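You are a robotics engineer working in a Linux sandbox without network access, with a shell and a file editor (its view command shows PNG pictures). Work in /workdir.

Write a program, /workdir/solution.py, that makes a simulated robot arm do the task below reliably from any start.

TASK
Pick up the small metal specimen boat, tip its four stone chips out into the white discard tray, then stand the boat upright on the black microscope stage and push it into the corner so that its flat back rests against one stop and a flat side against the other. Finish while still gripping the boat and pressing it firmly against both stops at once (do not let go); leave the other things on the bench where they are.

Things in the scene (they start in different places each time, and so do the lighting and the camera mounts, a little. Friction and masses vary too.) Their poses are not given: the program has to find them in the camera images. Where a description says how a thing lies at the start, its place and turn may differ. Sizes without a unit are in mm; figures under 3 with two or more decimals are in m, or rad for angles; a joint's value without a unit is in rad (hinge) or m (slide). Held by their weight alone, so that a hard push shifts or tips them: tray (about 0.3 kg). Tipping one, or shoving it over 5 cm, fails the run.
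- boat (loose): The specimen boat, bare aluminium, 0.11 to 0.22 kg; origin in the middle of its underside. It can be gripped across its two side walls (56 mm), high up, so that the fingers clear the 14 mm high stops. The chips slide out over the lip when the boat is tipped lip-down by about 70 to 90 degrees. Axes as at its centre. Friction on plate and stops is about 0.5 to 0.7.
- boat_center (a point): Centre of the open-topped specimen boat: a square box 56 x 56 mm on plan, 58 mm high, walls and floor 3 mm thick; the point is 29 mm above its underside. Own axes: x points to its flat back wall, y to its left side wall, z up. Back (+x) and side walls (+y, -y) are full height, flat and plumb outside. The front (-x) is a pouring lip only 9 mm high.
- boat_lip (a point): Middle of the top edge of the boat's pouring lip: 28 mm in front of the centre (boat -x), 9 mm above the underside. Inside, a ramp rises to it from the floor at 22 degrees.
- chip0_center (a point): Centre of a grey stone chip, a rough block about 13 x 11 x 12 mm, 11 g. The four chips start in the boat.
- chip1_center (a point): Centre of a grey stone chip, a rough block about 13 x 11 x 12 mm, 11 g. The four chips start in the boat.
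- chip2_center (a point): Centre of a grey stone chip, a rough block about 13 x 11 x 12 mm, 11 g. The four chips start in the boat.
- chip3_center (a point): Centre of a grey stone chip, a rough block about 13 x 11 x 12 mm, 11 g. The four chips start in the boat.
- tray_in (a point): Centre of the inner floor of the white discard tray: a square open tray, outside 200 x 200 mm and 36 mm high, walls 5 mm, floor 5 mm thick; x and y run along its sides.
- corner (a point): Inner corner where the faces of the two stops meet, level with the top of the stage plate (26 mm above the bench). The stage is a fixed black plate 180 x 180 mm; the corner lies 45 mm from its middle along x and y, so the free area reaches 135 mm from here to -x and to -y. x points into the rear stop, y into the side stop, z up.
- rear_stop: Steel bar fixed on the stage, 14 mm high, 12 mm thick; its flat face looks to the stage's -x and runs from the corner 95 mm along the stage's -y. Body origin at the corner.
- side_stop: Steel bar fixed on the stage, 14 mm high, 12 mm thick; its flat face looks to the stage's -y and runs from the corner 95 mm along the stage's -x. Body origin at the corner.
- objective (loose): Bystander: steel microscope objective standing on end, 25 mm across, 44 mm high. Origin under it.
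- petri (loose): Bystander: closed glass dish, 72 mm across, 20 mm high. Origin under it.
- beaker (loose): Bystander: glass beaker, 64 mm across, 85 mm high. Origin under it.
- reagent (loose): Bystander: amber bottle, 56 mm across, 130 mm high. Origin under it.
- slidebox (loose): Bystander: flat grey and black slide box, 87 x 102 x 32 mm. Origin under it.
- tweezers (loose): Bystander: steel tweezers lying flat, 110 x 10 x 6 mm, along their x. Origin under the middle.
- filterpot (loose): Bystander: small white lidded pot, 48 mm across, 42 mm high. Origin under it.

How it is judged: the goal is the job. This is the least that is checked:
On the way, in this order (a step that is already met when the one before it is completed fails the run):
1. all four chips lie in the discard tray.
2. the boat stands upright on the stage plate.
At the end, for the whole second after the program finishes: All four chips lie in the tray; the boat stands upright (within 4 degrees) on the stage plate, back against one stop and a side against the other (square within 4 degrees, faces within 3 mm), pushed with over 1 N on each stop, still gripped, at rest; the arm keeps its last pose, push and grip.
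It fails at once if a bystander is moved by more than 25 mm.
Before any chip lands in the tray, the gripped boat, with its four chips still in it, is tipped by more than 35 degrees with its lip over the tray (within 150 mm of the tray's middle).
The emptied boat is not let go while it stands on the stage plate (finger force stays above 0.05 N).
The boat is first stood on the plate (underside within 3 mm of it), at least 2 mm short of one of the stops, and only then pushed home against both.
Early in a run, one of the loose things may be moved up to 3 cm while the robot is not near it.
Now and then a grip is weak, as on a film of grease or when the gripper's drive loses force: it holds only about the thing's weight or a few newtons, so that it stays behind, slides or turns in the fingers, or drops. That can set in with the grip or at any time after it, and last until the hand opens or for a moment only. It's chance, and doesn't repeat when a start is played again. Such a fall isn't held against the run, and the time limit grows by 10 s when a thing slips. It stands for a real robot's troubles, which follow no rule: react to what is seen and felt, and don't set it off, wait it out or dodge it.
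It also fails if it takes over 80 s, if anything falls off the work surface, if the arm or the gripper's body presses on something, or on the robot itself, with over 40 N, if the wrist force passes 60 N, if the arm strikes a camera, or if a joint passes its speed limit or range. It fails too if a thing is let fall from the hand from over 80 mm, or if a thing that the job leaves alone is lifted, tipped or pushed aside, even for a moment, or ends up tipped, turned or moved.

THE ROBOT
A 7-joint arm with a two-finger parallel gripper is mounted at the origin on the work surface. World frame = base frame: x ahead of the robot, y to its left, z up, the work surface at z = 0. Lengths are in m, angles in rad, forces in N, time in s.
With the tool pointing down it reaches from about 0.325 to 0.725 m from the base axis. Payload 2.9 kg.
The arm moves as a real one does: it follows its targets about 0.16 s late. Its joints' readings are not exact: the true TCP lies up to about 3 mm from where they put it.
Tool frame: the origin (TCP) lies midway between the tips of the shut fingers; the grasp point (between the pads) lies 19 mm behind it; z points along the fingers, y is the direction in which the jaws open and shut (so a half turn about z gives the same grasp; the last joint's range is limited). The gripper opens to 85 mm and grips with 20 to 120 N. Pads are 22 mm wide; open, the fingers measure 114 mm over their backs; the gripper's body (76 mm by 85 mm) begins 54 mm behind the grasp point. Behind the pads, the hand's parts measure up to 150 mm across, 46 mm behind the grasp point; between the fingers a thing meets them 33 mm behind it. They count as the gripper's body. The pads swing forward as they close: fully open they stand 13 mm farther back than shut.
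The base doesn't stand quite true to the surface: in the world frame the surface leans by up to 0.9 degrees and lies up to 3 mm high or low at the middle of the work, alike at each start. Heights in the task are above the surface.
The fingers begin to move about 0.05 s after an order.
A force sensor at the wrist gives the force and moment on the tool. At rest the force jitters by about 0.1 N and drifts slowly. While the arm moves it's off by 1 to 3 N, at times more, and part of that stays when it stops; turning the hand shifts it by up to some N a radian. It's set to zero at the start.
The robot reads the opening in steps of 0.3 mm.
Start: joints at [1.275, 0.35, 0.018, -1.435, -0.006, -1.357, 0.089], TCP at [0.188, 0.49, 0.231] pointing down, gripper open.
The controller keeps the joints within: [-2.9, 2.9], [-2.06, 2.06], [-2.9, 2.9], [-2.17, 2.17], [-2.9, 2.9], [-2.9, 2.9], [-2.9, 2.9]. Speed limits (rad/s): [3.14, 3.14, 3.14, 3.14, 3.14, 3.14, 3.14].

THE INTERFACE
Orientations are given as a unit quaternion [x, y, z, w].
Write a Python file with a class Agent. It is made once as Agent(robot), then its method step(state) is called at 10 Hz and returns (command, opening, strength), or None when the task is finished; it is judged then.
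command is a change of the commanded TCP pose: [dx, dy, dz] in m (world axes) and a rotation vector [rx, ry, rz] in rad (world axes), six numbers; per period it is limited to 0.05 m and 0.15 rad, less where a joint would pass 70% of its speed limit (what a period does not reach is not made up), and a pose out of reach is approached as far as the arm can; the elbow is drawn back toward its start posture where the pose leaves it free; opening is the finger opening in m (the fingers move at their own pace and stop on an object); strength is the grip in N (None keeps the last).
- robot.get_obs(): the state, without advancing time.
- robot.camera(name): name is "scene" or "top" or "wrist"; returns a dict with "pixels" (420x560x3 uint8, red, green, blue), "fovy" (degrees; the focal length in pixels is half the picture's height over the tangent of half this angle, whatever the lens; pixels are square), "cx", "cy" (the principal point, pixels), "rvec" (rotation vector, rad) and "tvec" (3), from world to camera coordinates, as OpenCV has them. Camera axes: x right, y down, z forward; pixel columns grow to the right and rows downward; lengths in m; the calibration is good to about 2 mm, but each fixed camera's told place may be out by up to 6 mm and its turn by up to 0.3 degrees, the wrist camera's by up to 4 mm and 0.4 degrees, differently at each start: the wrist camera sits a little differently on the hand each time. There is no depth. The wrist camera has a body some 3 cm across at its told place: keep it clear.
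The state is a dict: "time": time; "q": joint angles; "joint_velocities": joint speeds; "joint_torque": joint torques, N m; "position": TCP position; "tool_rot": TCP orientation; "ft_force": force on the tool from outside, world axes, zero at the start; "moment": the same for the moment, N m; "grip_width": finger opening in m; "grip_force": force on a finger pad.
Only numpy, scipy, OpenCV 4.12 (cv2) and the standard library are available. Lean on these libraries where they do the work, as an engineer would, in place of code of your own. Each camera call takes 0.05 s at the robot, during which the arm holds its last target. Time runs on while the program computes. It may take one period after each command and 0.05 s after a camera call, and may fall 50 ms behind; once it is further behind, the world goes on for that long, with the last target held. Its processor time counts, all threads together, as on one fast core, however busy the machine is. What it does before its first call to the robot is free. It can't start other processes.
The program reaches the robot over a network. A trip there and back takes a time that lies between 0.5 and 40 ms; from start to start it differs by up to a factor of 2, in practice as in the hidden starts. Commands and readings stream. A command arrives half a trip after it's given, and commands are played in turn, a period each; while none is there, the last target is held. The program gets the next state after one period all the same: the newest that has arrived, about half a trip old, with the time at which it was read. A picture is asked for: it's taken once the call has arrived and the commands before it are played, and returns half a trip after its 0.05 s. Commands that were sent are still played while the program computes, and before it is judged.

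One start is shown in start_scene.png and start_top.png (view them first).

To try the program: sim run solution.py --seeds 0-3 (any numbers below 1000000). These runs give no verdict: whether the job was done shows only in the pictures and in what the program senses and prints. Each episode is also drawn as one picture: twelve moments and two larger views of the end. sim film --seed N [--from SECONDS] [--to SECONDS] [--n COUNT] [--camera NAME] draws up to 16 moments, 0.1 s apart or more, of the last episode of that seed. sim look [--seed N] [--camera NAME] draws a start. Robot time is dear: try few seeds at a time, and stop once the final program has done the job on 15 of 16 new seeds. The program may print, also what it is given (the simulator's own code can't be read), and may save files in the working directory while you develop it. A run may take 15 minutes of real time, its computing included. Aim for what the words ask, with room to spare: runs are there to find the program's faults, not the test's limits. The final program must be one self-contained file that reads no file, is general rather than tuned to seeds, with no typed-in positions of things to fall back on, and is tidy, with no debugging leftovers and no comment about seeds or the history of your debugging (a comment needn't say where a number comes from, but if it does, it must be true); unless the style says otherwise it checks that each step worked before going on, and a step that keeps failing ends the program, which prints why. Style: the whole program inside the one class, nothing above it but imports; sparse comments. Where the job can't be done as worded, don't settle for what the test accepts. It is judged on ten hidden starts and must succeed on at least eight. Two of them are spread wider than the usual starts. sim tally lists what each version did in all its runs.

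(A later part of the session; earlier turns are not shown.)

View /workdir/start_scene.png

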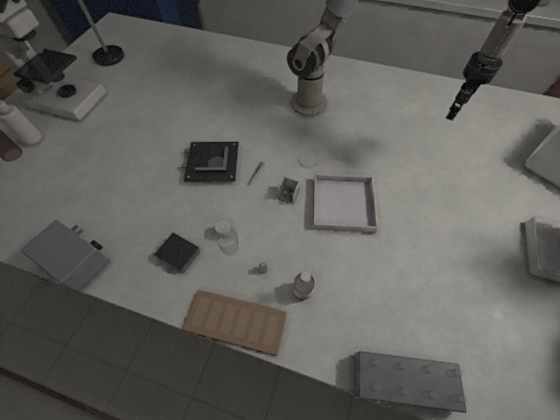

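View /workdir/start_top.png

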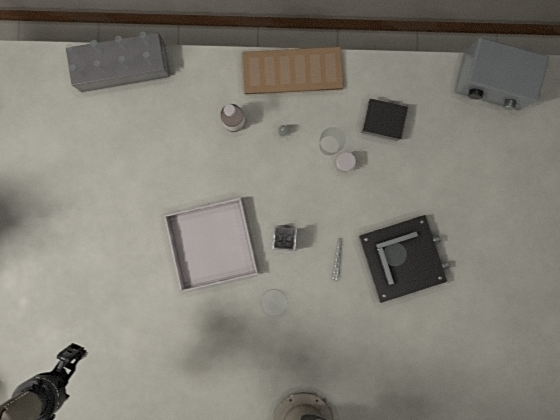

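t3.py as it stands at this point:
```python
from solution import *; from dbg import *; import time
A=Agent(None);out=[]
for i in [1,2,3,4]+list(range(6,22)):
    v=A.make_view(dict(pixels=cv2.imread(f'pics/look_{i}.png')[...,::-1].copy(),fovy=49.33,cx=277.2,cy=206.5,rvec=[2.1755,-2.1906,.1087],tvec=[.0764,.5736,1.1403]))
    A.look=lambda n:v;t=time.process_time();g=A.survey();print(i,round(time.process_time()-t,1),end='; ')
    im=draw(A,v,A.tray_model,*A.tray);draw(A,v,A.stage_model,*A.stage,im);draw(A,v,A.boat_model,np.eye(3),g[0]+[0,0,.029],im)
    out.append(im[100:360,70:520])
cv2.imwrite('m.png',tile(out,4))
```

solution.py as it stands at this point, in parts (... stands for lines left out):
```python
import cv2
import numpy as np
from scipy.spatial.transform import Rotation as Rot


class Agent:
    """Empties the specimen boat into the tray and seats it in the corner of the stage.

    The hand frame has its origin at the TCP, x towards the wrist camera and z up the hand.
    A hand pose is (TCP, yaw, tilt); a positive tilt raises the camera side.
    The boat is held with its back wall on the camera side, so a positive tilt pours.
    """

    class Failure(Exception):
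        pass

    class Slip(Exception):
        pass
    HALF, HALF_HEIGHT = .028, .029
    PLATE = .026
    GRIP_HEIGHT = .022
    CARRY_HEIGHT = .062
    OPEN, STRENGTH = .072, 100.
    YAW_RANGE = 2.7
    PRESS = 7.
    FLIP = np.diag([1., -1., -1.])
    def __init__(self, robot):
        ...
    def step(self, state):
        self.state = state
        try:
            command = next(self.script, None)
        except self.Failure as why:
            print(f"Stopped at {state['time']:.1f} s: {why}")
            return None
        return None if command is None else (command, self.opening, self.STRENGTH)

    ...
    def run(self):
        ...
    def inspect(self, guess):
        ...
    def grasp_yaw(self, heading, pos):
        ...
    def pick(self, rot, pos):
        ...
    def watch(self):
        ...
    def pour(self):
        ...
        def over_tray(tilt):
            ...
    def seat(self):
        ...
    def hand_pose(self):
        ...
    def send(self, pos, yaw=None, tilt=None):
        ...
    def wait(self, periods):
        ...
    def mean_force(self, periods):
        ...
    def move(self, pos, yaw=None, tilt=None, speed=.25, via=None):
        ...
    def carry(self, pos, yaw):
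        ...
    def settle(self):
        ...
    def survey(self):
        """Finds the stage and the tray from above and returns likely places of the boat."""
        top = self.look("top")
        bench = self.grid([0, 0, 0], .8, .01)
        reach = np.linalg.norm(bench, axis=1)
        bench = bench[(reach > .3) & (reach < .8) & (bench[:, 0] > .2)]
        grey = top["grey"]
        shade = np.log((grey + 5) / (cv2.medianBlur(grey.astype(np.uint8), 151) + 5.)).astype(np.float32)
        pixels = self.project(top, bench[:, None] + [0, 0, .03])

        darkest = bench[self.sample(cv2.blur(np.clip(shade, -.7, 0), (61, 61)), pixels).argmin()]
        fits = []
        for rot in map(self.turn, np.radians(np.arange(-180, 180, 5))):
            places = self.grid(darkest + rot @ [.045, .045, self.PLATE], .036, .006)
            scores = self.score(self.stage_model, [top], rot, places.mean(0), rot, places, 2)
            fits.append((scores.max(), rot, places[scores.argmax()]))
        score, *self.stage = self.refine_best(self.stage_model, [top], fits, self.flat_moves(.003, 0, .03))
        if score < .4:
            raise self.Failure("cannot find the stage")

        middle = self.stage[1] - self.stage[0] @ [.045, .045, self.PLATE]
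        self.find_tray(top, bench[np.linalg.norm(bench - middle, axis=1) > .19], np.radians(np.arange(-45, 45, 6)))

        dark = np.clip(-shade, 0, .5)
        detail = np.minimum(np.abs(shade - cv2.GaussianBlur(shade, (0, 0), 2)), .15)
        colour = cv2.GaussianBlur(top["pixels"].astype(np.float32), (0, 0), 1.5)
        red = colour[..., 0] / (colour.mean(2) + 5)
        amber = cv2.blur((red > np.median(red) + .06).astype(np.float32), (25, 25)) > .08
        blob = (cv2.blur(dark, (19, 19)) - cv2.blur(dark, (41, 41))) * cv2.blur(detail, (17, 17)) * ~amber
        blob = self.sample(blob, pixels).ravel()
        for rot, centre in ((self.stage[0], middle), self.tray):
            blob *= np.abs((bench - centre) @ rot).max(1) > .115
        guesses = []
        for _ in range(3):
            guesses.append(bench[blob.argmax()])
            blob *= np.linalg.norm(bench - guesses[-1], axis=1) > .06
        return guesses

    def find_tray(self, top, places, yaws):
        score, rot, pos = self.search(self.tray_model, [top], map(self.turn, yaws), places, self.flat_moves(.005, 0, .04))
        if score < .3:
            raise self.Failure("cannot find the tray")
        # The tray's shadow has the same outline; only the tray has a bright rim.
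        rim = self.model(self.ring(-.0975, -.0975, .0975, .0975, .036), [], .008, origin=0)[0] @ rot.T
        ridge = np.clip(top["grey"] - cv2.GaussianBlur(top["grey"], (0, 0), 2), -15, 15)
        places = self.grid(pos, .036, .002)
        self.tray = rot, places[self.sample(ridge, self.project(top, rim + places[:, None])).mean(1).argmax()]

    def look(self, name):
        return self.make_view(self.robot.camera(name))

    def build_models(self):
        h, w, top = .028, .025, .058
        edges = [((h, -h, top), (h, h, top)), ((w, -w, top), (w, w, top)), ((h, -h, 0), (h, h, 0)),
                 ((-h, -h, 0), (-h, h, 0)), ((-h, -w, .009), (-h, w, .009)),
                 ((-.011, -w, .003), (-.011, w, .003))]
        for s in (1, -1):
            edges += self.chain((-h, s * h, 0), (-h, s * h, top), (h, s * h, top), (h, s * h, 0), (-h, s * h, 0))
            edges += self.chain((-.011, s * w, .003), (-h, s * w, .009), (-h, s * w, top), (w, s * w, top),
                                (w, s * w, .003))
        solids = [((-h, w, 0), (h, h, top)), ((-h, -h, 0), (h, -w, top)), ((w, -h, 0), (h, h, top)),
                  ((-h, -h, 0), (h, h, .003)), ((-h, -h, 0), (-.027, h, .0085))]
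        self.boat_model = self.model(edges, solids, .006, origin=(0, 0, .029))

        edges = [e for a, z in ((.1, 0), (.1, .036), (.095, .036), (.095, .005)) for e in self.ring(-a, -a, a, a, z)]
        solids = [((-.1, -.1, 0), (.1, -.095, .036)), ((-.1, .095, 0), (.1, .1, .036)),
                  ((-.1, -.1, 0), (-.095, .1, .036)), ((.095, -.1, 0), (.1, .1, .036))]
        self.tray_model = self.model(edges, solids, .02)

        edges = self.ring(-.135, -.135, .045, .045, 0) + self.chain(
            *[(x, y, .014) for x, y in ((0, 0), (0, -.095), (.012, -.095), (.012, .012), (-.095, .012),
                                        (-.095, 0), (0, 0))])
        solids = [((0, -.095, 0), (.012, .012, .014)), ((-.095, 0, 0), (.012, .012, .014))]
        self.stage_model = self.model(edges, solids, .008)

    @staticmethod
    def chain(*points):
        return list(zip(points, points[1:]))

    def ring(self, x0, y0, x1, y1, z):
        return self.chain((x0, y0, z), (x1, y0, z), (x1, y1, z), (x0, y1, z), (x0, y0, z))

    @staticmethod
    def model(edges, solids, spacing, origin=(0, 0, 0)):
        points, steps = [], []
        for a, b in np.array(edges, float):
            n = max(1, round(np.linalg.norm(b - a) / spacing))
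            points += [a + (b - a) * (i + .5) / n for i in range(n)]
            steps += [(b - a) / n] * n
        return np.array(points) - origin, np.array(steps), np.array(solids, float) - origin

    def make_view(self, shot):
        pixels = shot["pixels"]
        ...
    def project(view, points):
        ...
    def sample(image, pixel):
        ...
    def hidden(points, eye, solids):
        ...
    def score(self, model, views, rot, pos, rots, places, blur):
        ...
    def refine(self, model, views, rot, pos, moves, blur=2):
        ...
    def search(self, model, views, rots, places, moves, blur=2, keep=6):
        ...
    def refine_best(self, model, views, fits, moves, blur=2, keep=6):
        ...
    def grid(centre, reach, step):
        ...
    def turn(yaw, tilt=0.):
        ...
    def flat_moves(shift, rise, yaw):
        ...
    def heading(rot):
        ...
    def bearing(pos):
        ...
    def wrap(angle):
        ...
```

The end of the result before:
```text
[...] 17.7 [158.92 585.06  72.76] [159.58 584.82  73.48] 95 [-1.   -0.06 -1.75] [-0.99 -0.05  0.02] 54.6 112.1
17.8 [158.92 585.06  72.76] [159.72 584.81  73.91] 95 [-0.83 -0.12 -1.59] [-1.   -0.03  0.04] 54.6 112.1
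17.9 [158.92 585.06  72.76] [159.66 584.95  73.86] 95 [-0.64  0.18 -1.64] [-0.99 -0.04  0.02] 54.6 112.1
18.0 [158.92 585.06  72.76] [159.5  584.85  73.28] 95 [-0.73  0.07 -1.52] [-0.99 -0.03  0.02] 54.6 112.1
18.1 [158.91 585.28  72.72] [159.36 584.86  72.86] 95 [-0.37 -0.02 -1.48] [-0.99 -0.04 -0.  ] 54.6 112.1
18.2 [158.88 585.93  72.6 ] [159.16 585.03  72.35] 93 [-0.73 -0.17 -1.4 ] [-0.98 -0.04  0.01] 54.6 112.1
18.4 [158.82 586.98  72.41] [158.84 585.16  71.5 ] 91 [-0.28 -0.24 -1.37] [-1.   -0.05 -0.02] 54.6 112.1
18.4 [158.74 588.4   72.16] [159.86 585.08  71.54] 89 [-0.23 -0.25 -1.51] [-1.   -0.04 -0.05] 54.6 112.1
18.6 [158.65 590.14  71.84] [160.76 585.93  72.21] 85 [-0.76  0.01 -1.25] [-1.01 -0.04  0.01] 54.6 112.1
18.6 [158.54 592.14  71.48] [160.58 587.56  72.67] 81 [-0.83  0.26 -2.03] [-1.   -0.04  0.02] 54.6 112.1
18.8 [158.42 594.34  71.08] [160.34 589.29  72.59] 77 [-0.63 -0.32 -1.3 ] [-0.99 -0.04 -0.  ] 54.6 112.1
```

```bash
cd /workdir; cp solution.py v1.py; cat > solution.py <<'E'
import itertools

import cv2
import numpy as np
from scipy.spatial.transform import Rotation as Rot


class Agent:
    """Empties the specimen boat into the tray and seats it in the corner of the stage.

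    The hand frame has its origin at the TCP, x towards the wrist camera and z up the hand.
    A hand pose is (TCP, yaw, tilt); a positive tilt raises the camera side. The boat is
    held with its back wall on the camera side, so a positive tilt pours.
    """

    class Failure(Exception):
        pass

    class Slip(Exception):
        pass

    HALF, HALF_HEIGHT, PLATE, TRAY_FLOOR = .028, .029, .026, .005
    CORNERS = np.array(list(itertools.product((-1, 1), repeat=3))) * [HALF, HALF, HALF_HEIGHT]
    GRIP_HEIGHT = .022  # TCP above the boat's underside
    CARRY_HEIGHT = .062  # underside above the bench
    OPEN, STRENGTH = .072, 100.
    YAW_MIDDLE, YAW_RANGE = .075, 2.78  # hand yaw about the bearing that the last joint allows
    PRESS = 7.
    CHIP_AREA = 175.  # mm2, seen from above

    def __init__(self, robot):
        self.robot = robot
        self.build_models()
        self.opening = self.OPEN
        self.held = None  # the boat's pose in the hand frame
        self.grasped = None  # the same as gripped; None while shifts are tolerated
        self.home = None  # a spot known to be clear, where the boat was found
        self.ticks = self.weak_ticks = 0
        self.script = self.run()

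    def step(self, state):
        self.state = state
        try:
            command = next(self.script, None)
        except self.Failure as why:
            print(f"Stopped at {state['time']:.1f} s: {why}")
            return None
        return None if command is None else (command, self.opening, self.STRENGTH)

    # The job

    def run(self):
        rot, self.pos = self.hand_pose()
        self.yaw, self.tilt = self.heading(rot), 0.
        wrist = self.look("wrist")
        self.mount = dict(rot=wrist["rot"] @ rot, eye=(wrist["eye"] - self.pos) @ rot)
        guesses, disturbed, emptied = self.survey(), False, False
        for _ in range(7):
            try:
                rot, pos = yield from self.find_boat(guesses, disturbed)
                if self.home is None:
                    self.home = pos - [0, 0, self.HALF_HEIGHT], self.heading(rot)
                yield from self.pick(rot, pos)
                if self.held[0][0, 0] < .99 or self.held[0][2, 2] < .99 or self.floor(pos) > 0:
                    print("The boat needs another grip: setting it down.")
                    guesses, disturbed = (yield from self.park()), True
                    continue
                if not emptied:
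                    yield from self.empty()
                    emptied = True
                yield from self.seat()
                return
            except self.Slip as why:
                print(f"Slip at {self.state['time']:.1f} s: {why}.")
                guesses, disturbed = (yield from self.park()), True
        raise self.Failure("the boat keeps slipping")

    def find_boat(self, guesses, disturbed):
        for guess in guesses:
            found = yield from self.inspect(guess, disturbed)
            if found:
                return found
        raise self.Failure("cannot find the boat")

    def inspect(self, guess, disturbed):
        """Finds the boat near a guess; several wrist views vote on which way it faces."""
        faces = [np.eye(3)]
        if disturbed:
            faces += list(Rot.from_rotvec(np.pi / 2 * np.array(
                [[0, 1, 0], [0, -1, 0], [1, 0, 0], [-1, 0, 0], [0, 2, 0]])).as_matrix())
        near = np.linalg.norm((guess - self.pos)[:2]) < .01
        yaw = self.yaw if near else self.bearing(guess)
        spot = np.r_[guess[:2], .15] + self.turn(yaw) @ [-.015, .03, 0]
        yield from self.move(self.reachable(spot), yaw, 0.)
        yield from self.wait(3)
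        view = self.look("wrist")
        places = self.grid([*guess[:2], self.HALF_HEIGHT], .08 if disturbed else .05, .005)
        places[:, 2] += self.floor(places)
        rots = [self.turn(a) @ face for face in faces for a in np.radians(np.arange(0, 360, 7.5))]
        score, rot, pos = self.search(self.boat_model, view, rots, places, self.flat_moves(.002, .001, .04), keep=10)
        print("first", round(score, 2))
        if score < .42:
            return None
        base = np.angle(((rot[0] + 1j * rot[1]) ** 4).sum()) / 4
        rots = [self.turn(base + k * np.pi / 2) @ face for face in faces for k in range(4)]
        votes = np.zeros(len(rots))
        for count in range(1, 6):
            places = self.grid([*pos[:2], self.floor(pos) + self.HALF_HEIGHT], .012, .002)
            fits = [self.search(self.boat_model, view, [r], places, self.flat_moves(.001, .0015, .02)) for r in rots]
            votes += [fit[0] for fit in fits]
            score, rot, pos = fits[votes.argmax()]
            lead = np.diff(np.sort(votes))[-1]
            yaw = self.grasp_angles(rot, pos)[0]
            print("votes %.1f" % self.state["time"], round(score, 2), round(lead, 2), pos.round(4), Rot.from_matrix(rot).as_euler("ZYX", True).round(0))
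            if count > 1 and score < .4:
                return None
            if count > 1 and abs(self.wrap(2 * (yaw - self.yaw))) < .6 and (lead > .06 or count > 3):
                return rot, pos
            side = self.turn(yaw) @ [0, .015 if count == 1 else .03 * (-1) ** count, 0]
            if abs(yaw - self.yaw) > .3:
                yield from self.move(np.r_[pos[:2], .13] + side, yaw)
            yield from self.move(pos + side + [0, 0, .065], yaw)
            yield from self.settle()
            view = self.look("wrist")
        return None

    def grasp_angles(self, rot, pos):
        """Hand yaw and tilt for a grip that lets the boat be turned upright about the jaw axis."""
        bearing = self.bearing(pos) + self.YAW_MIDDLE
        up = rot[:, 2]
        lying = abs(up[2]) < .7
        offset = self.wrap((self.bearing(up) if lying else self.heading(rot)) - bearing)
        if abs(offset) > self.YAW_RANGE - .5 * lying:
            offset = self.wrap(offset + np.pi)
        yaw = bearing + offset
        return yaw, .35 * np.sign(self.pitch(self.turn(yaw).T @ rot)) * lying

    def pick(self, rot, pos):
        yaw, tilt = self.grasp_angles(rot, pos)
        hand = self.turn(yaw, tilt)
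        # In the tray the finger tips stay above its walls.
        height = self.GRIP_HEIGHT + .01 * (self.floor(pos) == self.TRAY_FLOOR)
        centre = np.array([0, 0, self.HALF_HEIGHT - height - .005 * abs(np.sign(tilt))])
        target = pos - hand @ centre
        for opening in (self.OPEN, .082):
            self.opening = opening
            yield from self.move(target + [0, 0, .048], yaw, tilt)
            yield from self.settle()
            blocked = yield from self.lower(target[2], .005, 8.)
            if not blocked:
                break
        else:
            yield from self.move(target + [0, 0, .06])
            raise self.Failure("the fingers cannot get down beside the boat")
        self.opening = 0.
        yield from self.wait(5)
        self.held, self.last_seen, self.weak_ticks = (hand.T @ rot, centre), pos, 0
        if abs(self.state["grip_width"] - 2 * self.HALF) > .006:
            self.held = None
            raise self.Slip("the fingers did not close on the walls")
        self.gauge(self.look("wrist"), 0., np.array([.006, .006, .006]))
        self.grasped = self.held
        yield from self.move(target + [0, 0, .014], speed=.06)
        yield from self.wait(2)
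        self.watch()
        yield from self.rise()

    def park(self):
        """Stands the boat on its home spot if it is still held; returns where to look for it."""
        self.grasped = None
        spot, heading = self.home
        try:
            if self.held is not None:
                yield from self.set_down(spot, heading)
                self.last_seen = spot
        except self.Slip as why:
            print(f"Slip at {self.state['time']:.1f} s: {why}.")
        self.held, self.opening = None, self.OPEN
        yield from self.wait(5)
        yield from self.move(np.r_[self.pos[:2], max(.13, self.pos[2] + .03)])
        return [self.last_seen, spot, self.tray[1]]

    def set_down(self, spot, heading):
        self.watch()
        rot = self.held[0]
        bearing = self.bearing(spot) + self.YAW_MIDDLE
        if abs(self.pitch(rot)) > .25:
            yaw = self.pour_yaw(spot) - np.pi * (self.pitch(rot) > 0)
        else:
            wanted = np.clip(self.wrap(heading - bearing), -self.YAW_RANGE + .25, self.YAW_RANGE - .25)
            yaw = bearing + self.wrap(wanted + np.pi * (rot[0, 0] < 0))
        if np.linalg.norm((self.pos - spot)[:2]) > .02 or abs(yaw - self.yaw) > .3:
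            yield from self.rise()
            yield from self.move(np.r_[self.pos[:2], self.tcp_for(spot, yaw, self.level())[2] + self.CARRY_HEIGHT],
                                 tilt=self.level())
            yield from self.carry(self.tcp_for(spot, yaw, self.tilt) + [0, 0, self.CARRY_HEIGHT], yaw, self.tilt)
            self.watch()
        else:
            yaw, spot = self.yaw, np.r_[self.boat_pose()[1][:2], spot[2]]
        tilt = self.level()
        target = self.tcp_for(spot, yaw, tilt)
        yield from self.move(target + [0, 0, .006], yaw, tilt, speed=.1)
        yield from self.wait(2)
        yield from self.lower(target[2] - .006, .0012, 2.)

    def empty(self):
        yaw = self.pour_yaw(self.tray[1])
        ahead = self.turn(yaw)[:, 0]
        yield from self.carry(self.tcp_for(self.tray[1] - .015 * ahead, yaw, 0.) + [0, 0, self.CARRY_HEIGHT], yaw, 0.)
        yield from self.wait(3)
        rot, centre = self.tray
        rots = [self.turn(a) @ rot for a in np.radians(np.arange(-9, 10, 3))]
        score, rot, centre = self.search(self.tray_model, self.look_past_boat(), rots, self.grid(centre, .045, .003),
                                         self.flat_moves(.002, 0, .02))
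        print("tray", round(score, 2), ((centre - self.tray[1]) * 1e3).round(), np.degrees(self.heading(rot) - self.heading(self.tray[0])).round(1))
        if score < .1:
            raise self.Failure("the tray is not under the boat")
        self.tray = rot, centre
        for steepest in np.radians([90, 97, 97]):
            yield from self.pour(yaw, steepest)
            chips = yield from self.count_chips()
            if chips >= 4:
                return
        raise self.Failure(f"only {chips} chips are in the tray")

    def pour(self, yaw, steepest):
        rot, pos = self.held
        lip = pos + rot @ [-self.HALF, 0, .009 - self.HALF_HEIGHT]

        # The chips leave low and beyond the middle, as they roll back towards the hand.
        # The lip then rises so that the level hand clears the tray's wall and the low things.
        def tcp(tilt):
            angle = np.degrees(tilt)
            place = [np.interp(angle, [0, 35], [-.04, .03]), 0,
                     np.interp(angle, [0, 20, 42, 62, 78, 90, 100], [.071, .064, .036, .036, .052, .072, .095])]
            return self.tray[1] + self.turn(yaw) @ place - self.turn(yaw, tilt) @ lip

        steepest = min(steepest - self.pitch(rot), np.radians(99))
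        yield from self.move(tcp(0.), yaw, 0.)
        for tilt in steepest * self.ease(34):
            yield from self.send(tcp(tilt), yaw, tilt)
        yield from self.wait(7)
        for u in self.ease(22):
            tilt = steepest * (1 - u)
            yield from self.send(np.r_[tcp(tilt)[:2], (1 - u) * tcp(steepest)[2] + u * .12], yaw, tilt)

    def count_chips(self):
        rot, centre = self.tray
        ticks = np.arange(-93, 94) / 1000
        floor = np.stack(np.broadcast_arrays(ticks[:, None], ticks, .011), -1) @ rot.T + centre
        plan, known = np.zeros(floor.shape[:2], np.float32), np.zeros(floor.shape[:2], bool)
        for back in (.015, .115):
            yield from self.move(centre + self.turn(self.yaw) @ [-back, 0, .12])
            yield from self.wait(2)
            view = self.look_past_boat()
            pixels = self.project(view, floor)
            seen = self.sample(view["clear"], pixels) > .99
            grey = self.sample(view["grey"], pixels)
            plan[seen] = grey[seen] / np.percentile(grey[seen], 70)
            known |= seen
        self.plan = plan
        dark = cv2.morphologyEx((known & (plan < .5)).astype(np.uint8), cv2.MORPH_OPEN, np.ones((6, 6), np.uint8))
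        areas = cv2.connectedComponentsWithStats(dark)[2][1:, cv2.CC_STAT_AREA]
        print("chips", areas, known.mean().round(2))
        return 4

    def seat(self):
        rot, corner = self.stage
        yaw = self.bearing(corner) + self.wrap(self.heading(rot) - self.bearing(corner))

        def short_by(gap, height):
            spot = corner + rot @ [-self.HALF - gap, -self.HALF - gap, height]
            return self.tcp_for(spot, yaw, self.level())

        yield from self.carry(short_by(.02, self.CARRY_HEIGHT - self.PLATE), yaw, self.level())
        yield from self.settle()
        rot, corner = self.find_corner(rot, corner, .021)
        yaw += self.wrap(self.heading(rot) - yaw)
        self.watch()
        yield from self.move(short_by(.009, .008), yaw, self.level(), speed=.08)
        yield from self.settle()
        zero = yield from self.mean_force(2)
        if not (yield from self.lower(self.pos[2] - .016, .0007, 2.)):
            raise self.Slip("the boat did not meet the plate")
        plate = self.state["position"][2]
        if abs(plate - short_by(0, 0)[2]) > .007:
            raise self.Slip("the boat met something above the plate")
        yield from self.send(np.r_[self.pos[:2], plate])
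        yield from self.wait(3)
        yield from self.move(np.r_[short_by(.003, 0)[:2], plate], speed=.01)
        for wanted in ([0, 4.], [self.PRESS, 4.], [self.PRESS, self.PRESS]):
            yield from self.press(rot, zero, plate, np.array(wanted))
        yield from self.wait(3)
        self.check_seat(rot, corner, zero)

    def press(self, rot, zero, plate, wanted):
        """Pushes along the stage's axes until the wanted forces hold, keeping the boat on the plate."""
        steady = 0
        for _ in range(50):
            push = (zero - self.state["ft_force"]) @ rot
            steady = steady + 1 if np.all((push[:2] > .85 * wanted) | (wanted == 0)) else 0
            if steady == 3:
                return
            error = np.r_[(wanted + 1 - push[:2]) * (wanted > 0), -2 - push[2]]
            pos = self.pos + rot @ np.clip(error * [1e-4, 1e-4, 4e-5], -6e-4, 6e-4)
            yield from self.send(np.r_[pos[:2], np.clip(pos[2], plate - .001, plate + .0005)])
        raise self.Slip("the push against the stops does not build up")

    def check_seat(self, rot, corner, zero):
        self.watch()
        rot, corner = self.find_corner(rot, corner, .004)
        boat_rot, boat_pos = self.boat_pose()
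        foot = (boat_pos + boat_rot @ [self.HALF, self.HALF, .007 - self.HALF_HEIGHT] - corner) @ rot
        skew = np.degrees(Rot.from_matrix(rot.T @ boat_rot).magnitude())
        push = (zero - self.state["ft_force"]) @ rot
        report = (f"gaps {-1e3 * foot[0]:.1f} and {-1e3 * foot[1]:.1f} mm, {skew:.1f} deg out of square, "
                  f"pushing {push[0]:.1f} and {push[1]:.1f} N, {-push[2]:.1f} N down")
        if foot[:2].min() < -.003 or skew > 3.2 or push[:2].min() < .6 * self.PRESS:
            raise self.Slip("the boat is not seated, " + report)
        print(f"Seated at {self.state['time']:.1f} s: {report}.")

    # The boat in the hand

    def guard(self):
        width, force = self.state["grip_width"], self.state["grip_force"]
        if width < 2 * self.HALF - .008:
            self.held = None
            raise self.Slip("the boat left the fingers")
        self.last_seen = self.boat_pose()[1]
        self.weak_ticks = self.weak_ticks + 1 if force < .3 * self.STRENGTH else 0
        if self.grasped is not None and self.weak_ticks > 3:
            raise self.Slip("the grip has lost its force")
        self.ticks += 1
        if self.ticks >= 6:
            self.watch()

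    def watch(self):
        """Follows the boat in the wrist picture and raises Slip if it has shifted far."""
        self.ticks = 0
        view = self.look("wrist")
        before = self.held
        score = self.gauge(view, .07, np.array([.004, .002, .004]))
        if score < .42 or self.shifted(before):
            near = self.held
            if self.gauge(view, 1.2, np.array([.024, 0, .024])) < score + .04:
                self.held = near
        print("held %.1f %.2f %.1f" % (self.state["time"], score, np.degrees(self.pitch(self.held[0]))), (self.held[1] * 1e3).round(1))
        if self.grasped is not None and self.shifted(self.grasped):
            raise self.Slip("the boat shifted in the fingers")

    def shifted(self, reference):
        angle = Rot.from_matrix(self.held[0] @ reference[0].T).magnitude()
        return angle > .12 or np.linalg.norm(self.held[1] - reference[1]) > .008

    def gauge(self, view, swing, reach):
        rot, pos = self.held
        step = max(.002, reach.max() / 8)
        places = pos + np.array(list(itertools.product(*[np.arange(-r, r + 1e-6, step) for r in reach])))
        rots = [self.turn(0, a) @ rot for a in np.linspace(-swing, swing, 1 + 2 * int(np.sqrt(swing / .006)))]
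        score, *self.held = self.search(self.boat_model, {**view, **self.mount}, rots, places,
                                        np.diag([.001, .0007, .0015, 0, .015, 0])[[0, 1, 2, 4]], keep=3)
        return score

    def boat_pose(self):
        rot, pos = self.hand_pose()
        return rot @ self.held[0], pos + rot @ self.held[1]

    def level(self):
        """The hand tilt that brings the held boat upright, or as near as the bench allows."""
        return np.clip(-self.pitch(self.held[0]), -.8, .8)

    def tcp_for(self, spot, yaw, tilt):
        """The TCP that puts the held boat's centre over a spot and its lowest corner level with it."""
        hand = self.turn(yaw, tilt)
        lowest = (self.CORNERS @ (hand @ self.held[0])[2]).min()
        return spot - [0, 0, lowest] - hand @ self.held[1]

    def rise(self):
        height = self.tcp_for(np.array([0, 0, self.CARRY_HEIGHT]), self.yaw, self.tilt)[2]
        if height > self.pos[2] + .003:
            yield from self.move(np.r_[self.pos[:2], height], speed=.12)

    # Motion

    def hand_pose(self):
        return Rot.from_quat(self.state["tool_rot"]).as_matrix() * [1, -1, -1], np.array(self.state["position"])

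    def pour_yaw(self, pos):
        """Across the line to the base: the wrist stays high and its joints within range."""
        return self.bearing(pos) + np.interp(np.linalg.norm(pos[:2]), [.45, .72], np.radians([85, 52]))

    @staticmethod
    def reachable(pos):
        radius = np.linalg.norm(pos[:2])
        return np.r_[pos[:2] * np.clip(radius, .35, .72) / radius, pos[2]]

    def send(self, pos, yaw=None, tilt=None):
        yaw, tilt = self.yaw if yaw is None else yaw, self.tilt if tilt is None else tilt
        spin = Rot.from_matrix(self.turn(yaw, tilt) @ self.turn(self.yaw, self.tilt).T).as_rotvec()
        command = np.r_[pos - self.pos, spin]
        self.pos, self.yaw, self.tilt = np.array(pos), yaw, tilt
        yield command
        if self.held is not None:
            self.guard()

    def wait(self, periods):
        for _ in range(periods):
            yield from self.send(self.pos)

    def mean_force(self, periods):
        total = np.zeros(3)
        for _ in range(periods):
            yield from self.wait(1)
            total += self.state["ft_force"]
        return total / periods

    @staticmethod
    def ease(periods):
        return (1 - np.cos(np.pi * np.arange(1, periods + 1) / periods)) / 2

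    def move(self, pos, yaw=None, tilt=None, speed=.28, via=None):
        start = np.r_[self.pos, self.yaw, self.tilt]
        end = np.r_[pos, self.yaw if yaw is None else yaw, self.tilt if tilt is None else tilt]
        middle = (start + end) / 2
        if via is not None:
            middle[:3] = via
        length = np.linalg.norm(middle[:3] - start[:3]) + np.linalg.norm(end[:3] - middle[:3])
        seconds = max(length / speed, np.hypot((end[3] - start[3]) / .9, (end[4] - start[4]) / .7))
        for u in self.ease(int(10 * seconds) + 2):
            pose = (1 - u) ** 2 * start + 2 * u * (1 - u) * middle + u ** 2 * end
            yield from self.send(pose[:3], *pose[3:])

    def carry(self, pos, yaw, tilt):
        """Moves on a curve bent towards the base, away from the far row of things."""
        middle = (self.pos + pos) / 2
        middle[:2] *= min(1, .5 / np.linalg.norm(middle[:2]))
        yield from self.move(pos, yaw, tilt, speed=.25, via=middle)

    def settle(self):
        """Waits for the arm to stop, then makes up what it did not reach."""
        for _ in range(4):
            yield from self.wait(2)
            for _ in range(8):
                before = self.state["position"]
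                yield from self.wait(1)
                if np.linalg.norm(self.state["position"] - before) < .0008:
                    break
            rot, pos = self.hand_pose()
            shift, spin = self.pos - pos, Rot.from_matrix(self.turn(self.yaw, self.tilt) @ rot.T).as_rotvec()
            print("settle %.1f" % self.state["time"], (shift * 1e3).round(1), np.degrees(spin).round(2))
            if np.linalg.norm(shift) < .002 and np.linalg.norm(spin) < .012:
                return
            yield np.r_[shift, spin]
        if np.linalg.norm(shift) > .006 or np.linalg.norm(spin) > .05:
            raise self.Failure("the arm does not reach its pose")

    def lower(self, height, step, limit):
        """Goes down to a height, unless the force rises by the limit first; says whether it did."""
        zero = self.state["ft_force"][2]
        for _ in range(int(max(0, self.pos[2] - height) / step) + 4):
            yield from self.send(np.r_[self.pos[:2], max(height, self.pos[2] - step)])
            if self.state["ft_force"][2] - zero > limit:
                return True
        return False

    # Finding things

    def survey(self):
        """Finds the stage and the tray from above and returns likely places of the boat."""
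        top = self.look("top")
        bench = self.grid([0, 0, 0], .8, .01)
        reach = np.linalg.norm(bench, axis=1)
        bench = bench[(reach > .3) & (reach < .8) & (bench[:, 0] > .2)]
        pixels = self.project(top, bench[:, None] + [0, 0, .03])
        unhidden = np.abs(pixels.ravel() - self.project(top, self.pos)) > 45
        bench, pixels = bench[unhidden], pixels[unhidden]
        grey = top["grey"]
        shade = np.log((grey + 5) / (cv2.medianBlur(grey.astype(np.uint8), 151) + 5.)).astype(np.float32)

        darkest = bench[self.sample(cv2.blur(np.clip(shade, -.7, 0), (61, 61)), pixels).argmin()]
        fits = [self.scan(self.stage_model, top, rot, self.grid(darkest + rot @ [.045, .045, self.PLATE], .036, .006))
                for rot in map(self.turn, np.radians(np.arange(-180, 180, 5)))]
        score, *self.stage = self.refine_best(self.stage_model, top, fits, self.flat_moves(.003, 0, .03), 6)
        if score < .4:
            raise self.Failure("cannot find the stage")
        self.tray = self.find_tray(top, bench[~self.within(bench, *self.stage_middle(), .15)])

        dark = np.clip(-shade, 0, .5)
        detail = np.minimum(np.abs(shade - cv2.GaussianBlur(shade, (0, 0), 2)), .15)
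        colour = cv2.GaussianBlur(top["pixels"].astype(np.float32), (0, 0), 1.5)
        red = colour[..., 0] / (colour.mean(2) + 5)
        amber = cv2.blur((red > np.median(red) + .06).astype(np.float32), (25, 25)) > .08
        blob = (cv2.blur(dark, (19, 19)) - cv2.blur(dark, (41, 41))) * cv2.blur(detail, (17, 17)) * ~amber
        blob = self.sample(blob, pixels).ravel()
        blob *= ~self.within(bench, *self.stage_middle(), .115) & ~self.within(bench, *self.tray, .12)
        guesses = []
        for _ in range(3):
            guesses.append(bench[blob.argmax()])
            blob *= np.linalg.norm(bench - guesses[-1], axis=1) > .06
        return guesses

    def find_tray(self, top, places):
        score, rot, pos = self.search(self.tray_model, top, map(self.turn, np.radians(np.arange(-45, 45, 6))), places,
                                      self.flat_moves(.005, 0, .04))
        if score < .3:
            raise self.Failure("cannot find the tray")
        # The tray's shadow has the same outline, but only the tray has a thin bright rim.
        rim = self.model(self.ring(-.0975, -.0975, .0975, .0975, .036), [], .008)[0] @ rot.T
        ridge = np.minimum(cv2.morphologyEx(top["grey"], cv2.MORPH_TOPHAT, np.ones((5, 5), np.uint8)), 25)
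        places = self.grid(pos, .04, .002)
        return rot, places[self.sample(ridge, self.project(top, rim + places[:, None])).mean(1).argmax()]

    def find_corner(self, rot, corner, reach):
        score, *found = self.search(self.stage_model, self.look_past_boat(), [rot], self.grid(corner, reach, .002),
                                    self.flat_moves(.0015, .002, .01))
        print("stage", round(score, 2), ((found[1] - corner) * 1e3).round(1))
        if score < .2:
            raise self.Failure("the wrist camera does not see the stops")
        return found

    def stage_middle(self):
        rot, corner = self.stage
        return rot, corner - rot @ [.045, .045, 0]

    @staticmethod
    def within(points, rot, centre, half):
        return np.abs((points - centre) @ rot[:, :2]).max(-1) < half

    def floor(self, points):
        """Height of what lies under the points: bench, tray floor or stage plate."""
        return (self.PLATE * self.within(points, *self.stage_middle(), .09)
                + self.TRAY_FLOOR * self.within(points, *self.tray, .095))

    def look(self, name):
        return self.make_view(self.robot.camera(name))

    def look_past_boat(self):
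        """A wrist view with the held boat and the fingers below it masked out."""
        view = self.look("wrist")
        outline = self.project({**view, **self.mount}, self.CORNERS @ self.held[0].T + self.held[1])
        fingers = self.project({**view, **self.mount}, np.array([.013, 0, 0])).imag
        clear = np.ones_like(view["grey"])
        cv2.fillConvexPoly(clear, cv2.convexHull(np.c_[outline.real, outline.imag].astype(np.int32)), 0)
        clear[int(fingers):] = 0
        view["clear"] = cv2.erode(clear, np.ones((11, 11), np.uint8))
        view["field"][0] *= view["clear"][..., None]
        return view

    # Fitting edge models to pictures

E
python3 - <<'E'
s=open('/workdir/v1.py').read()
s=s[s.index('    def build_models'):]
a=s.index('    def score');b=s.index('    @staticmethod\n    def grid')
s=s[:a]+'''    def score(self, model, view, rot, pos, rots, places, blur):
        """Edge agreement of many poses; visibility and edge directions are taken at (rot, pos)."""
        points, steps, solids = model
        seen = ~self.hidden(points, (view["eye"] - pos) @ rot, solids)
        world = points[seen] @ rot.T + pos
        along = self.project(view, world + steps[seen] @ rot.T) - self.project(view, world)
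        length = np.abs(along) + 1e-9
        weight = -along ** 2 / length / length.sum()
        if blur not in view["field"]:
            view["field"][blur] = cv2.GaussianBlur(view["field"][0], (0, 0), blur)
        pixels = self.project(view, points[seen] @ np.swapaxes(rots, -1, -2) + places[:, None])
        found = self.sample(view["field"][blur], pixels)
        return found[..., 0] @ weight.real + found[..., 1] @ weight.imag

    def scan(self, model, view, rot, places):
        scores = self.score(model, view, rot, places.mean(0), rot, places, 2)
        return scores.max(), rot, places[scores.argmax()]

    def refine(self, model, view, rot, pos, moves):
        """Cross-entropy search along the given rows of (shift, rotation vector)."""
        rng = np.random.default_rng(0)
        spread = np.eye(len(moves))
        for blur in (2, 2, 1, 1, 1, 0, 0, 0):
            draws = rng.multivariate_normal(np.zeros(len(moves)), spread, 120)
            draws[0] = 0
            delta = draws @ moves
            scores = self.score(model, view, rot, pos, Rot.from_rotvec(delta[:, 3:]).as_matrix() @ rot,
                                pos + delta[:, :3], blur)
            elite = np.argsort(-scores)[:12]
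            spread = .25 * spread + .75 * np.cov(draws[elite].T)
            mean = delta[elite[:6]].mean(0)
            rot, pos = Rot.from_rotvec(mean[3:]).as_matrix() @ rot, pos + mean[:3]
        return scores.max(), rot, pos

    def refine_best(self, model, view, fits, moves, keep):
        fits = sorted(fits, key=lambda fit: -fit[0])[:keep]
        return max((self.refine(model, view, rot, pos, moves) for _, rot, pos in fits), key=lambda fit: fit[0])

    def search(self, model, view, rots, places, moves, keep=6):
        return self.refine_best(model, view, [self.scan(model, view, rot, places) for rot in rots], moves, keep)

    # Geometry

'''+s[b:]
s=s.replace('''    @staticmethod
    def bearing''','''    @staticmethod
    def pitch(rot):
        return np.arctan2(-rot[0, 2], rot[2, 2])

    @staticmethod
    def bearing''')
open('/workdir/solution.py','a').write(s)
E
sed -i 's/A=Agent(None);out/A=Agent(None);A.pos=np.array([.188,.49,.231]);out/' t3.py
sed -i 's/mount=s.mount)/mount=s.mount,plan=getattr(s,"plan",None))/' wrap.txt
export OMP_NUM_THREADS=1; python3 t3.py; cat solution.py wrap.txt > dev.py; sim run dev.py --seeds 1-3 > o.txt; cut -c1-150 o.txt
```

View /workdir/m.png

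```text
seed 1: stopped at 0.13 s: the program stopped with an error, or used up its computing time (0.13 s)
  peaks (forces smoothed over 0.04 s; joint_speed as a share of its limit): {'wrist_N': 0.41, 'joint_speed': 0.0}
  printed:
    Traceback (most recent call last):
      File "/workdir/dev.py", line 704, in step
        pickle.dump(dict(L=s.L,P=s.P,stage=s.stage,tray=s.tray,mount=s.mount,plan=getattr(s,"plan",None)),open('d/r_%s.pkl'%k,'wb'))
                                                        ^^^^^^
    AttributeError: 'Agent' object has no attribute 'tray'
    Traceback (most recent call last):
      File "/workdir/dev.py", line 699, in step
        try: c=super().step(st)
               ~~~~~~~~~~~~^^^^
      File "/workdir/dev.py", line 44, in step
        command = next(self.script, None)
      File "/workdir/dev.py", line 57, in run
        guesses, disturbed, emptied = self.survey(), False, False
                                      ~~~~~~~~~~~^^
      File "/workdir/dev.py", line 486, in survey
        self.tray = self.find_tray(top, bench[~self.within(bench, *self.stage_middle(), .15)])
                    ~~~~~~~~~~~~~~^^^^^^^^^^^^^^^^^^^^^^^^^^^^^^^^^^^^^^^^^^^^^^^^^^^^^^^^^^^^
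      File "/workdir/dev.py", line 508, in find_tray
        rim = self.model(self.ring(-.0975, -.0975, .0975, .0975, .036), [], .008)[0] @ rot.T
              ~~~~~~~~~~^^^^^^^^^^^^^^^^^^^^^^^^^^^^^^^^^^^^^^^^^^^^^^^^^^^^^^^^^
      File "/workdir/dev.py", line 589, in model
        return np.array(points) - origin, np.array(steps), np.array(solids, float) - origin
                                                           ~~~~~~~~~~~~~~~~~~~~~~~~^~~~~~~~
    ValueError: operands could not be broadcast together with shapes (0,) (3,) 
    
    log 521_249
seed 2: stopped at 0.12 s: the program stopped with an error, or used up its computing time (0.12 s)
  peaks (forces smoothed over 0.04 s; joint_speed as a share of its limit): {'wrist_N': 0.41, 'joint_speed': 0.0}
  printed:
    Traceback (most recent call last):
      File "/workdir/dev.py", line 704, in step
        pickle.dump(dict(L=s.L,P=s.P,stage=s.stage,tray=s.tray,mount=s.mount,plan=getattr(s,"plan",None)),open('d/r_%s.pkl'%k,'wb'))
                                                        ^^^^^^
    AttributeError: 'Agent' object has no attribute 'tray'
    Traceback (most recent call last):
      File "/workdir/dev.py", line 699, in step
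        try: c=super().step(st)
               ~~~~~~~~~~~~^^^^
      File "/workdir/dev.py", line 44, in step
        command = next(self.script, None)
      File "/workdir/dev.py", line 57, in run
        guesses, disturbed, emptied = self.survey(), False, False
                                      ~~~~~~~~~~~^^
      File "/workdir/dev.py", line 486, in survey
        self.tray = self.find_tray(top, bench[~self.within(bench, *self.stage_middle(), .15)])
                    ~~~~~~~~~~~~~~^^^^^^^^^^^^^^^^^^^^^^^^^^^^^^^^^^^^^^^^^^^^^^^^^^^^^^^^^^^^
      File "/workdir/dev.py", line 508, in find_tray
        rim = self.model(self.ring(-.0975, -.0975, .0975, .0975, .036), [], .008)[0] @ rot.T
              ~~~~~~~~~~^^^^^^^^^^^^^^^^^^^^^^^^^^^^^^^^^^^^^^^^^^^^^^^^^^^^^^^^^
      File "/workdir/dev.py", line 589, in model
        return np.array(points) - origin, np.array(steps), np.array(solids, float) - origin
                                                           ~~~~~~~~~~~~~~~~~~~~~~~~^~~~~~~~
    ValueError: operands could not be broadcast together with shapes (0,) (3,) 
    
    log 491_182
seed 3: stopped at 0.12 s: the program stopped with an error, or used up its computing time (0.12 s)
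  peaks (forces smoothed over 0.04 s; joint_speed as a share of its limit): {'wrist_N': 0.41, 'joint_speed': 0.0}
  printed:
    Traceback (most recent call last):
      File "/workdir/dev.py", line 704, in step
        pickle.dump(dict(L=s.L,P=s.P,stage=s.stage,tray=s.tray,mount=s.mount,plan=getattr(s,"plan",None)),open('d/r_%s.pkl'%k,'wb'))
                                                        ^^^^^^
    AttributeError: 'Agent' object has no attribute 'tray'
    Traceback (most recent call last):
      File "/workdir/dev.py", line 699, in step
        try: c=super().step(st)
               ~~~~~~~~~~~~^^^^
      File "/workdir/dev.py", line 44, in step
        command = next(self.script, None)
      File "/workdir/dev.py", line 57, in run
        guesses, disturbed, emptied = self.survey(), False, False
                                      ~~~~~~~~~~~^^
      File "/workdir/dev.py", line 486, in survey
        self.tray = self.find_tray(top, bench[~self.within(bench, *self.stage_middle(), .15)])
                    ~~~~~~~~~~~~~~^^^^^^^^^^^^^^^^^^^^^^^^^^^^^^^^^^^^^^^^^^^^^^^^^^^^^^^^^^^^
      File "/workdir/dev.py", line 508, in find_tray
        rim = self.model(self.ring(-.0975, -.0975, .0975, .0975, .036), [], .008)[0] @ rot.T
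              ~~~~~~~~~~^^^^^^^^^^^^^^^^^^^^^^^^^^^^^^^^^^^^^^^^^^^^^^^^^^^^^^^^^
      File "/workdir/dev.py", line 589, in model
        return np.array(points) - origin, np.array(steps), np.array(solids, float) - origin
                                                           ~~~~~~~~~~~~~~~~~~~~~~~~^~~~~~~~
    ValueError: operands could not be broadcast together with shapes (0,) (3,) 
    
    log 494_292
3 run
Traceback (most recent call last):
  File "/workdir/t3.py", line 5, in <module>
    A.look=lambda n:v;t=time.process_time();g=A.survey();print(i,round(time.process_time()-t,1),end='; ')
                                              ~~~~~~~~^^
  File "/workdir/solution.py", line 486, in survey
    self.tray = self.find_tray(top, bench[~self.within(bench, *self.stage_middle(), .15)])
                ~~~~~~~~~~~~~~^^^^^^^^^^^^^^^^^^^^^^^^^^^^^^^^^^^^^^^^^^^^^^^^^^^^^^^^^^^^
  File "/workdir/solution.py", line 508, in find_tray
    rim = self.model(self.ring(-.0975, -.0975, .0975, .0975, .036), [], .008)[0] @ rot.T
          ~~~~~~~~~~^^^^^^^^^^^^^^^^^^^^^^^^^^^^^^^^^^^^^^^^^^^^^^^^^^^^^^^^^
  File "/workdir/solution.py", line 589, in model
    return np.array(points) - origin, np.array(steps), np.array(solids, float) - origin
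                                                       ~~~~~~~~~~~~~~~~~~~~~~~~^~~~~~~~
ValueError: operands could not be broadcast together with shapes (0,) (3,)
```

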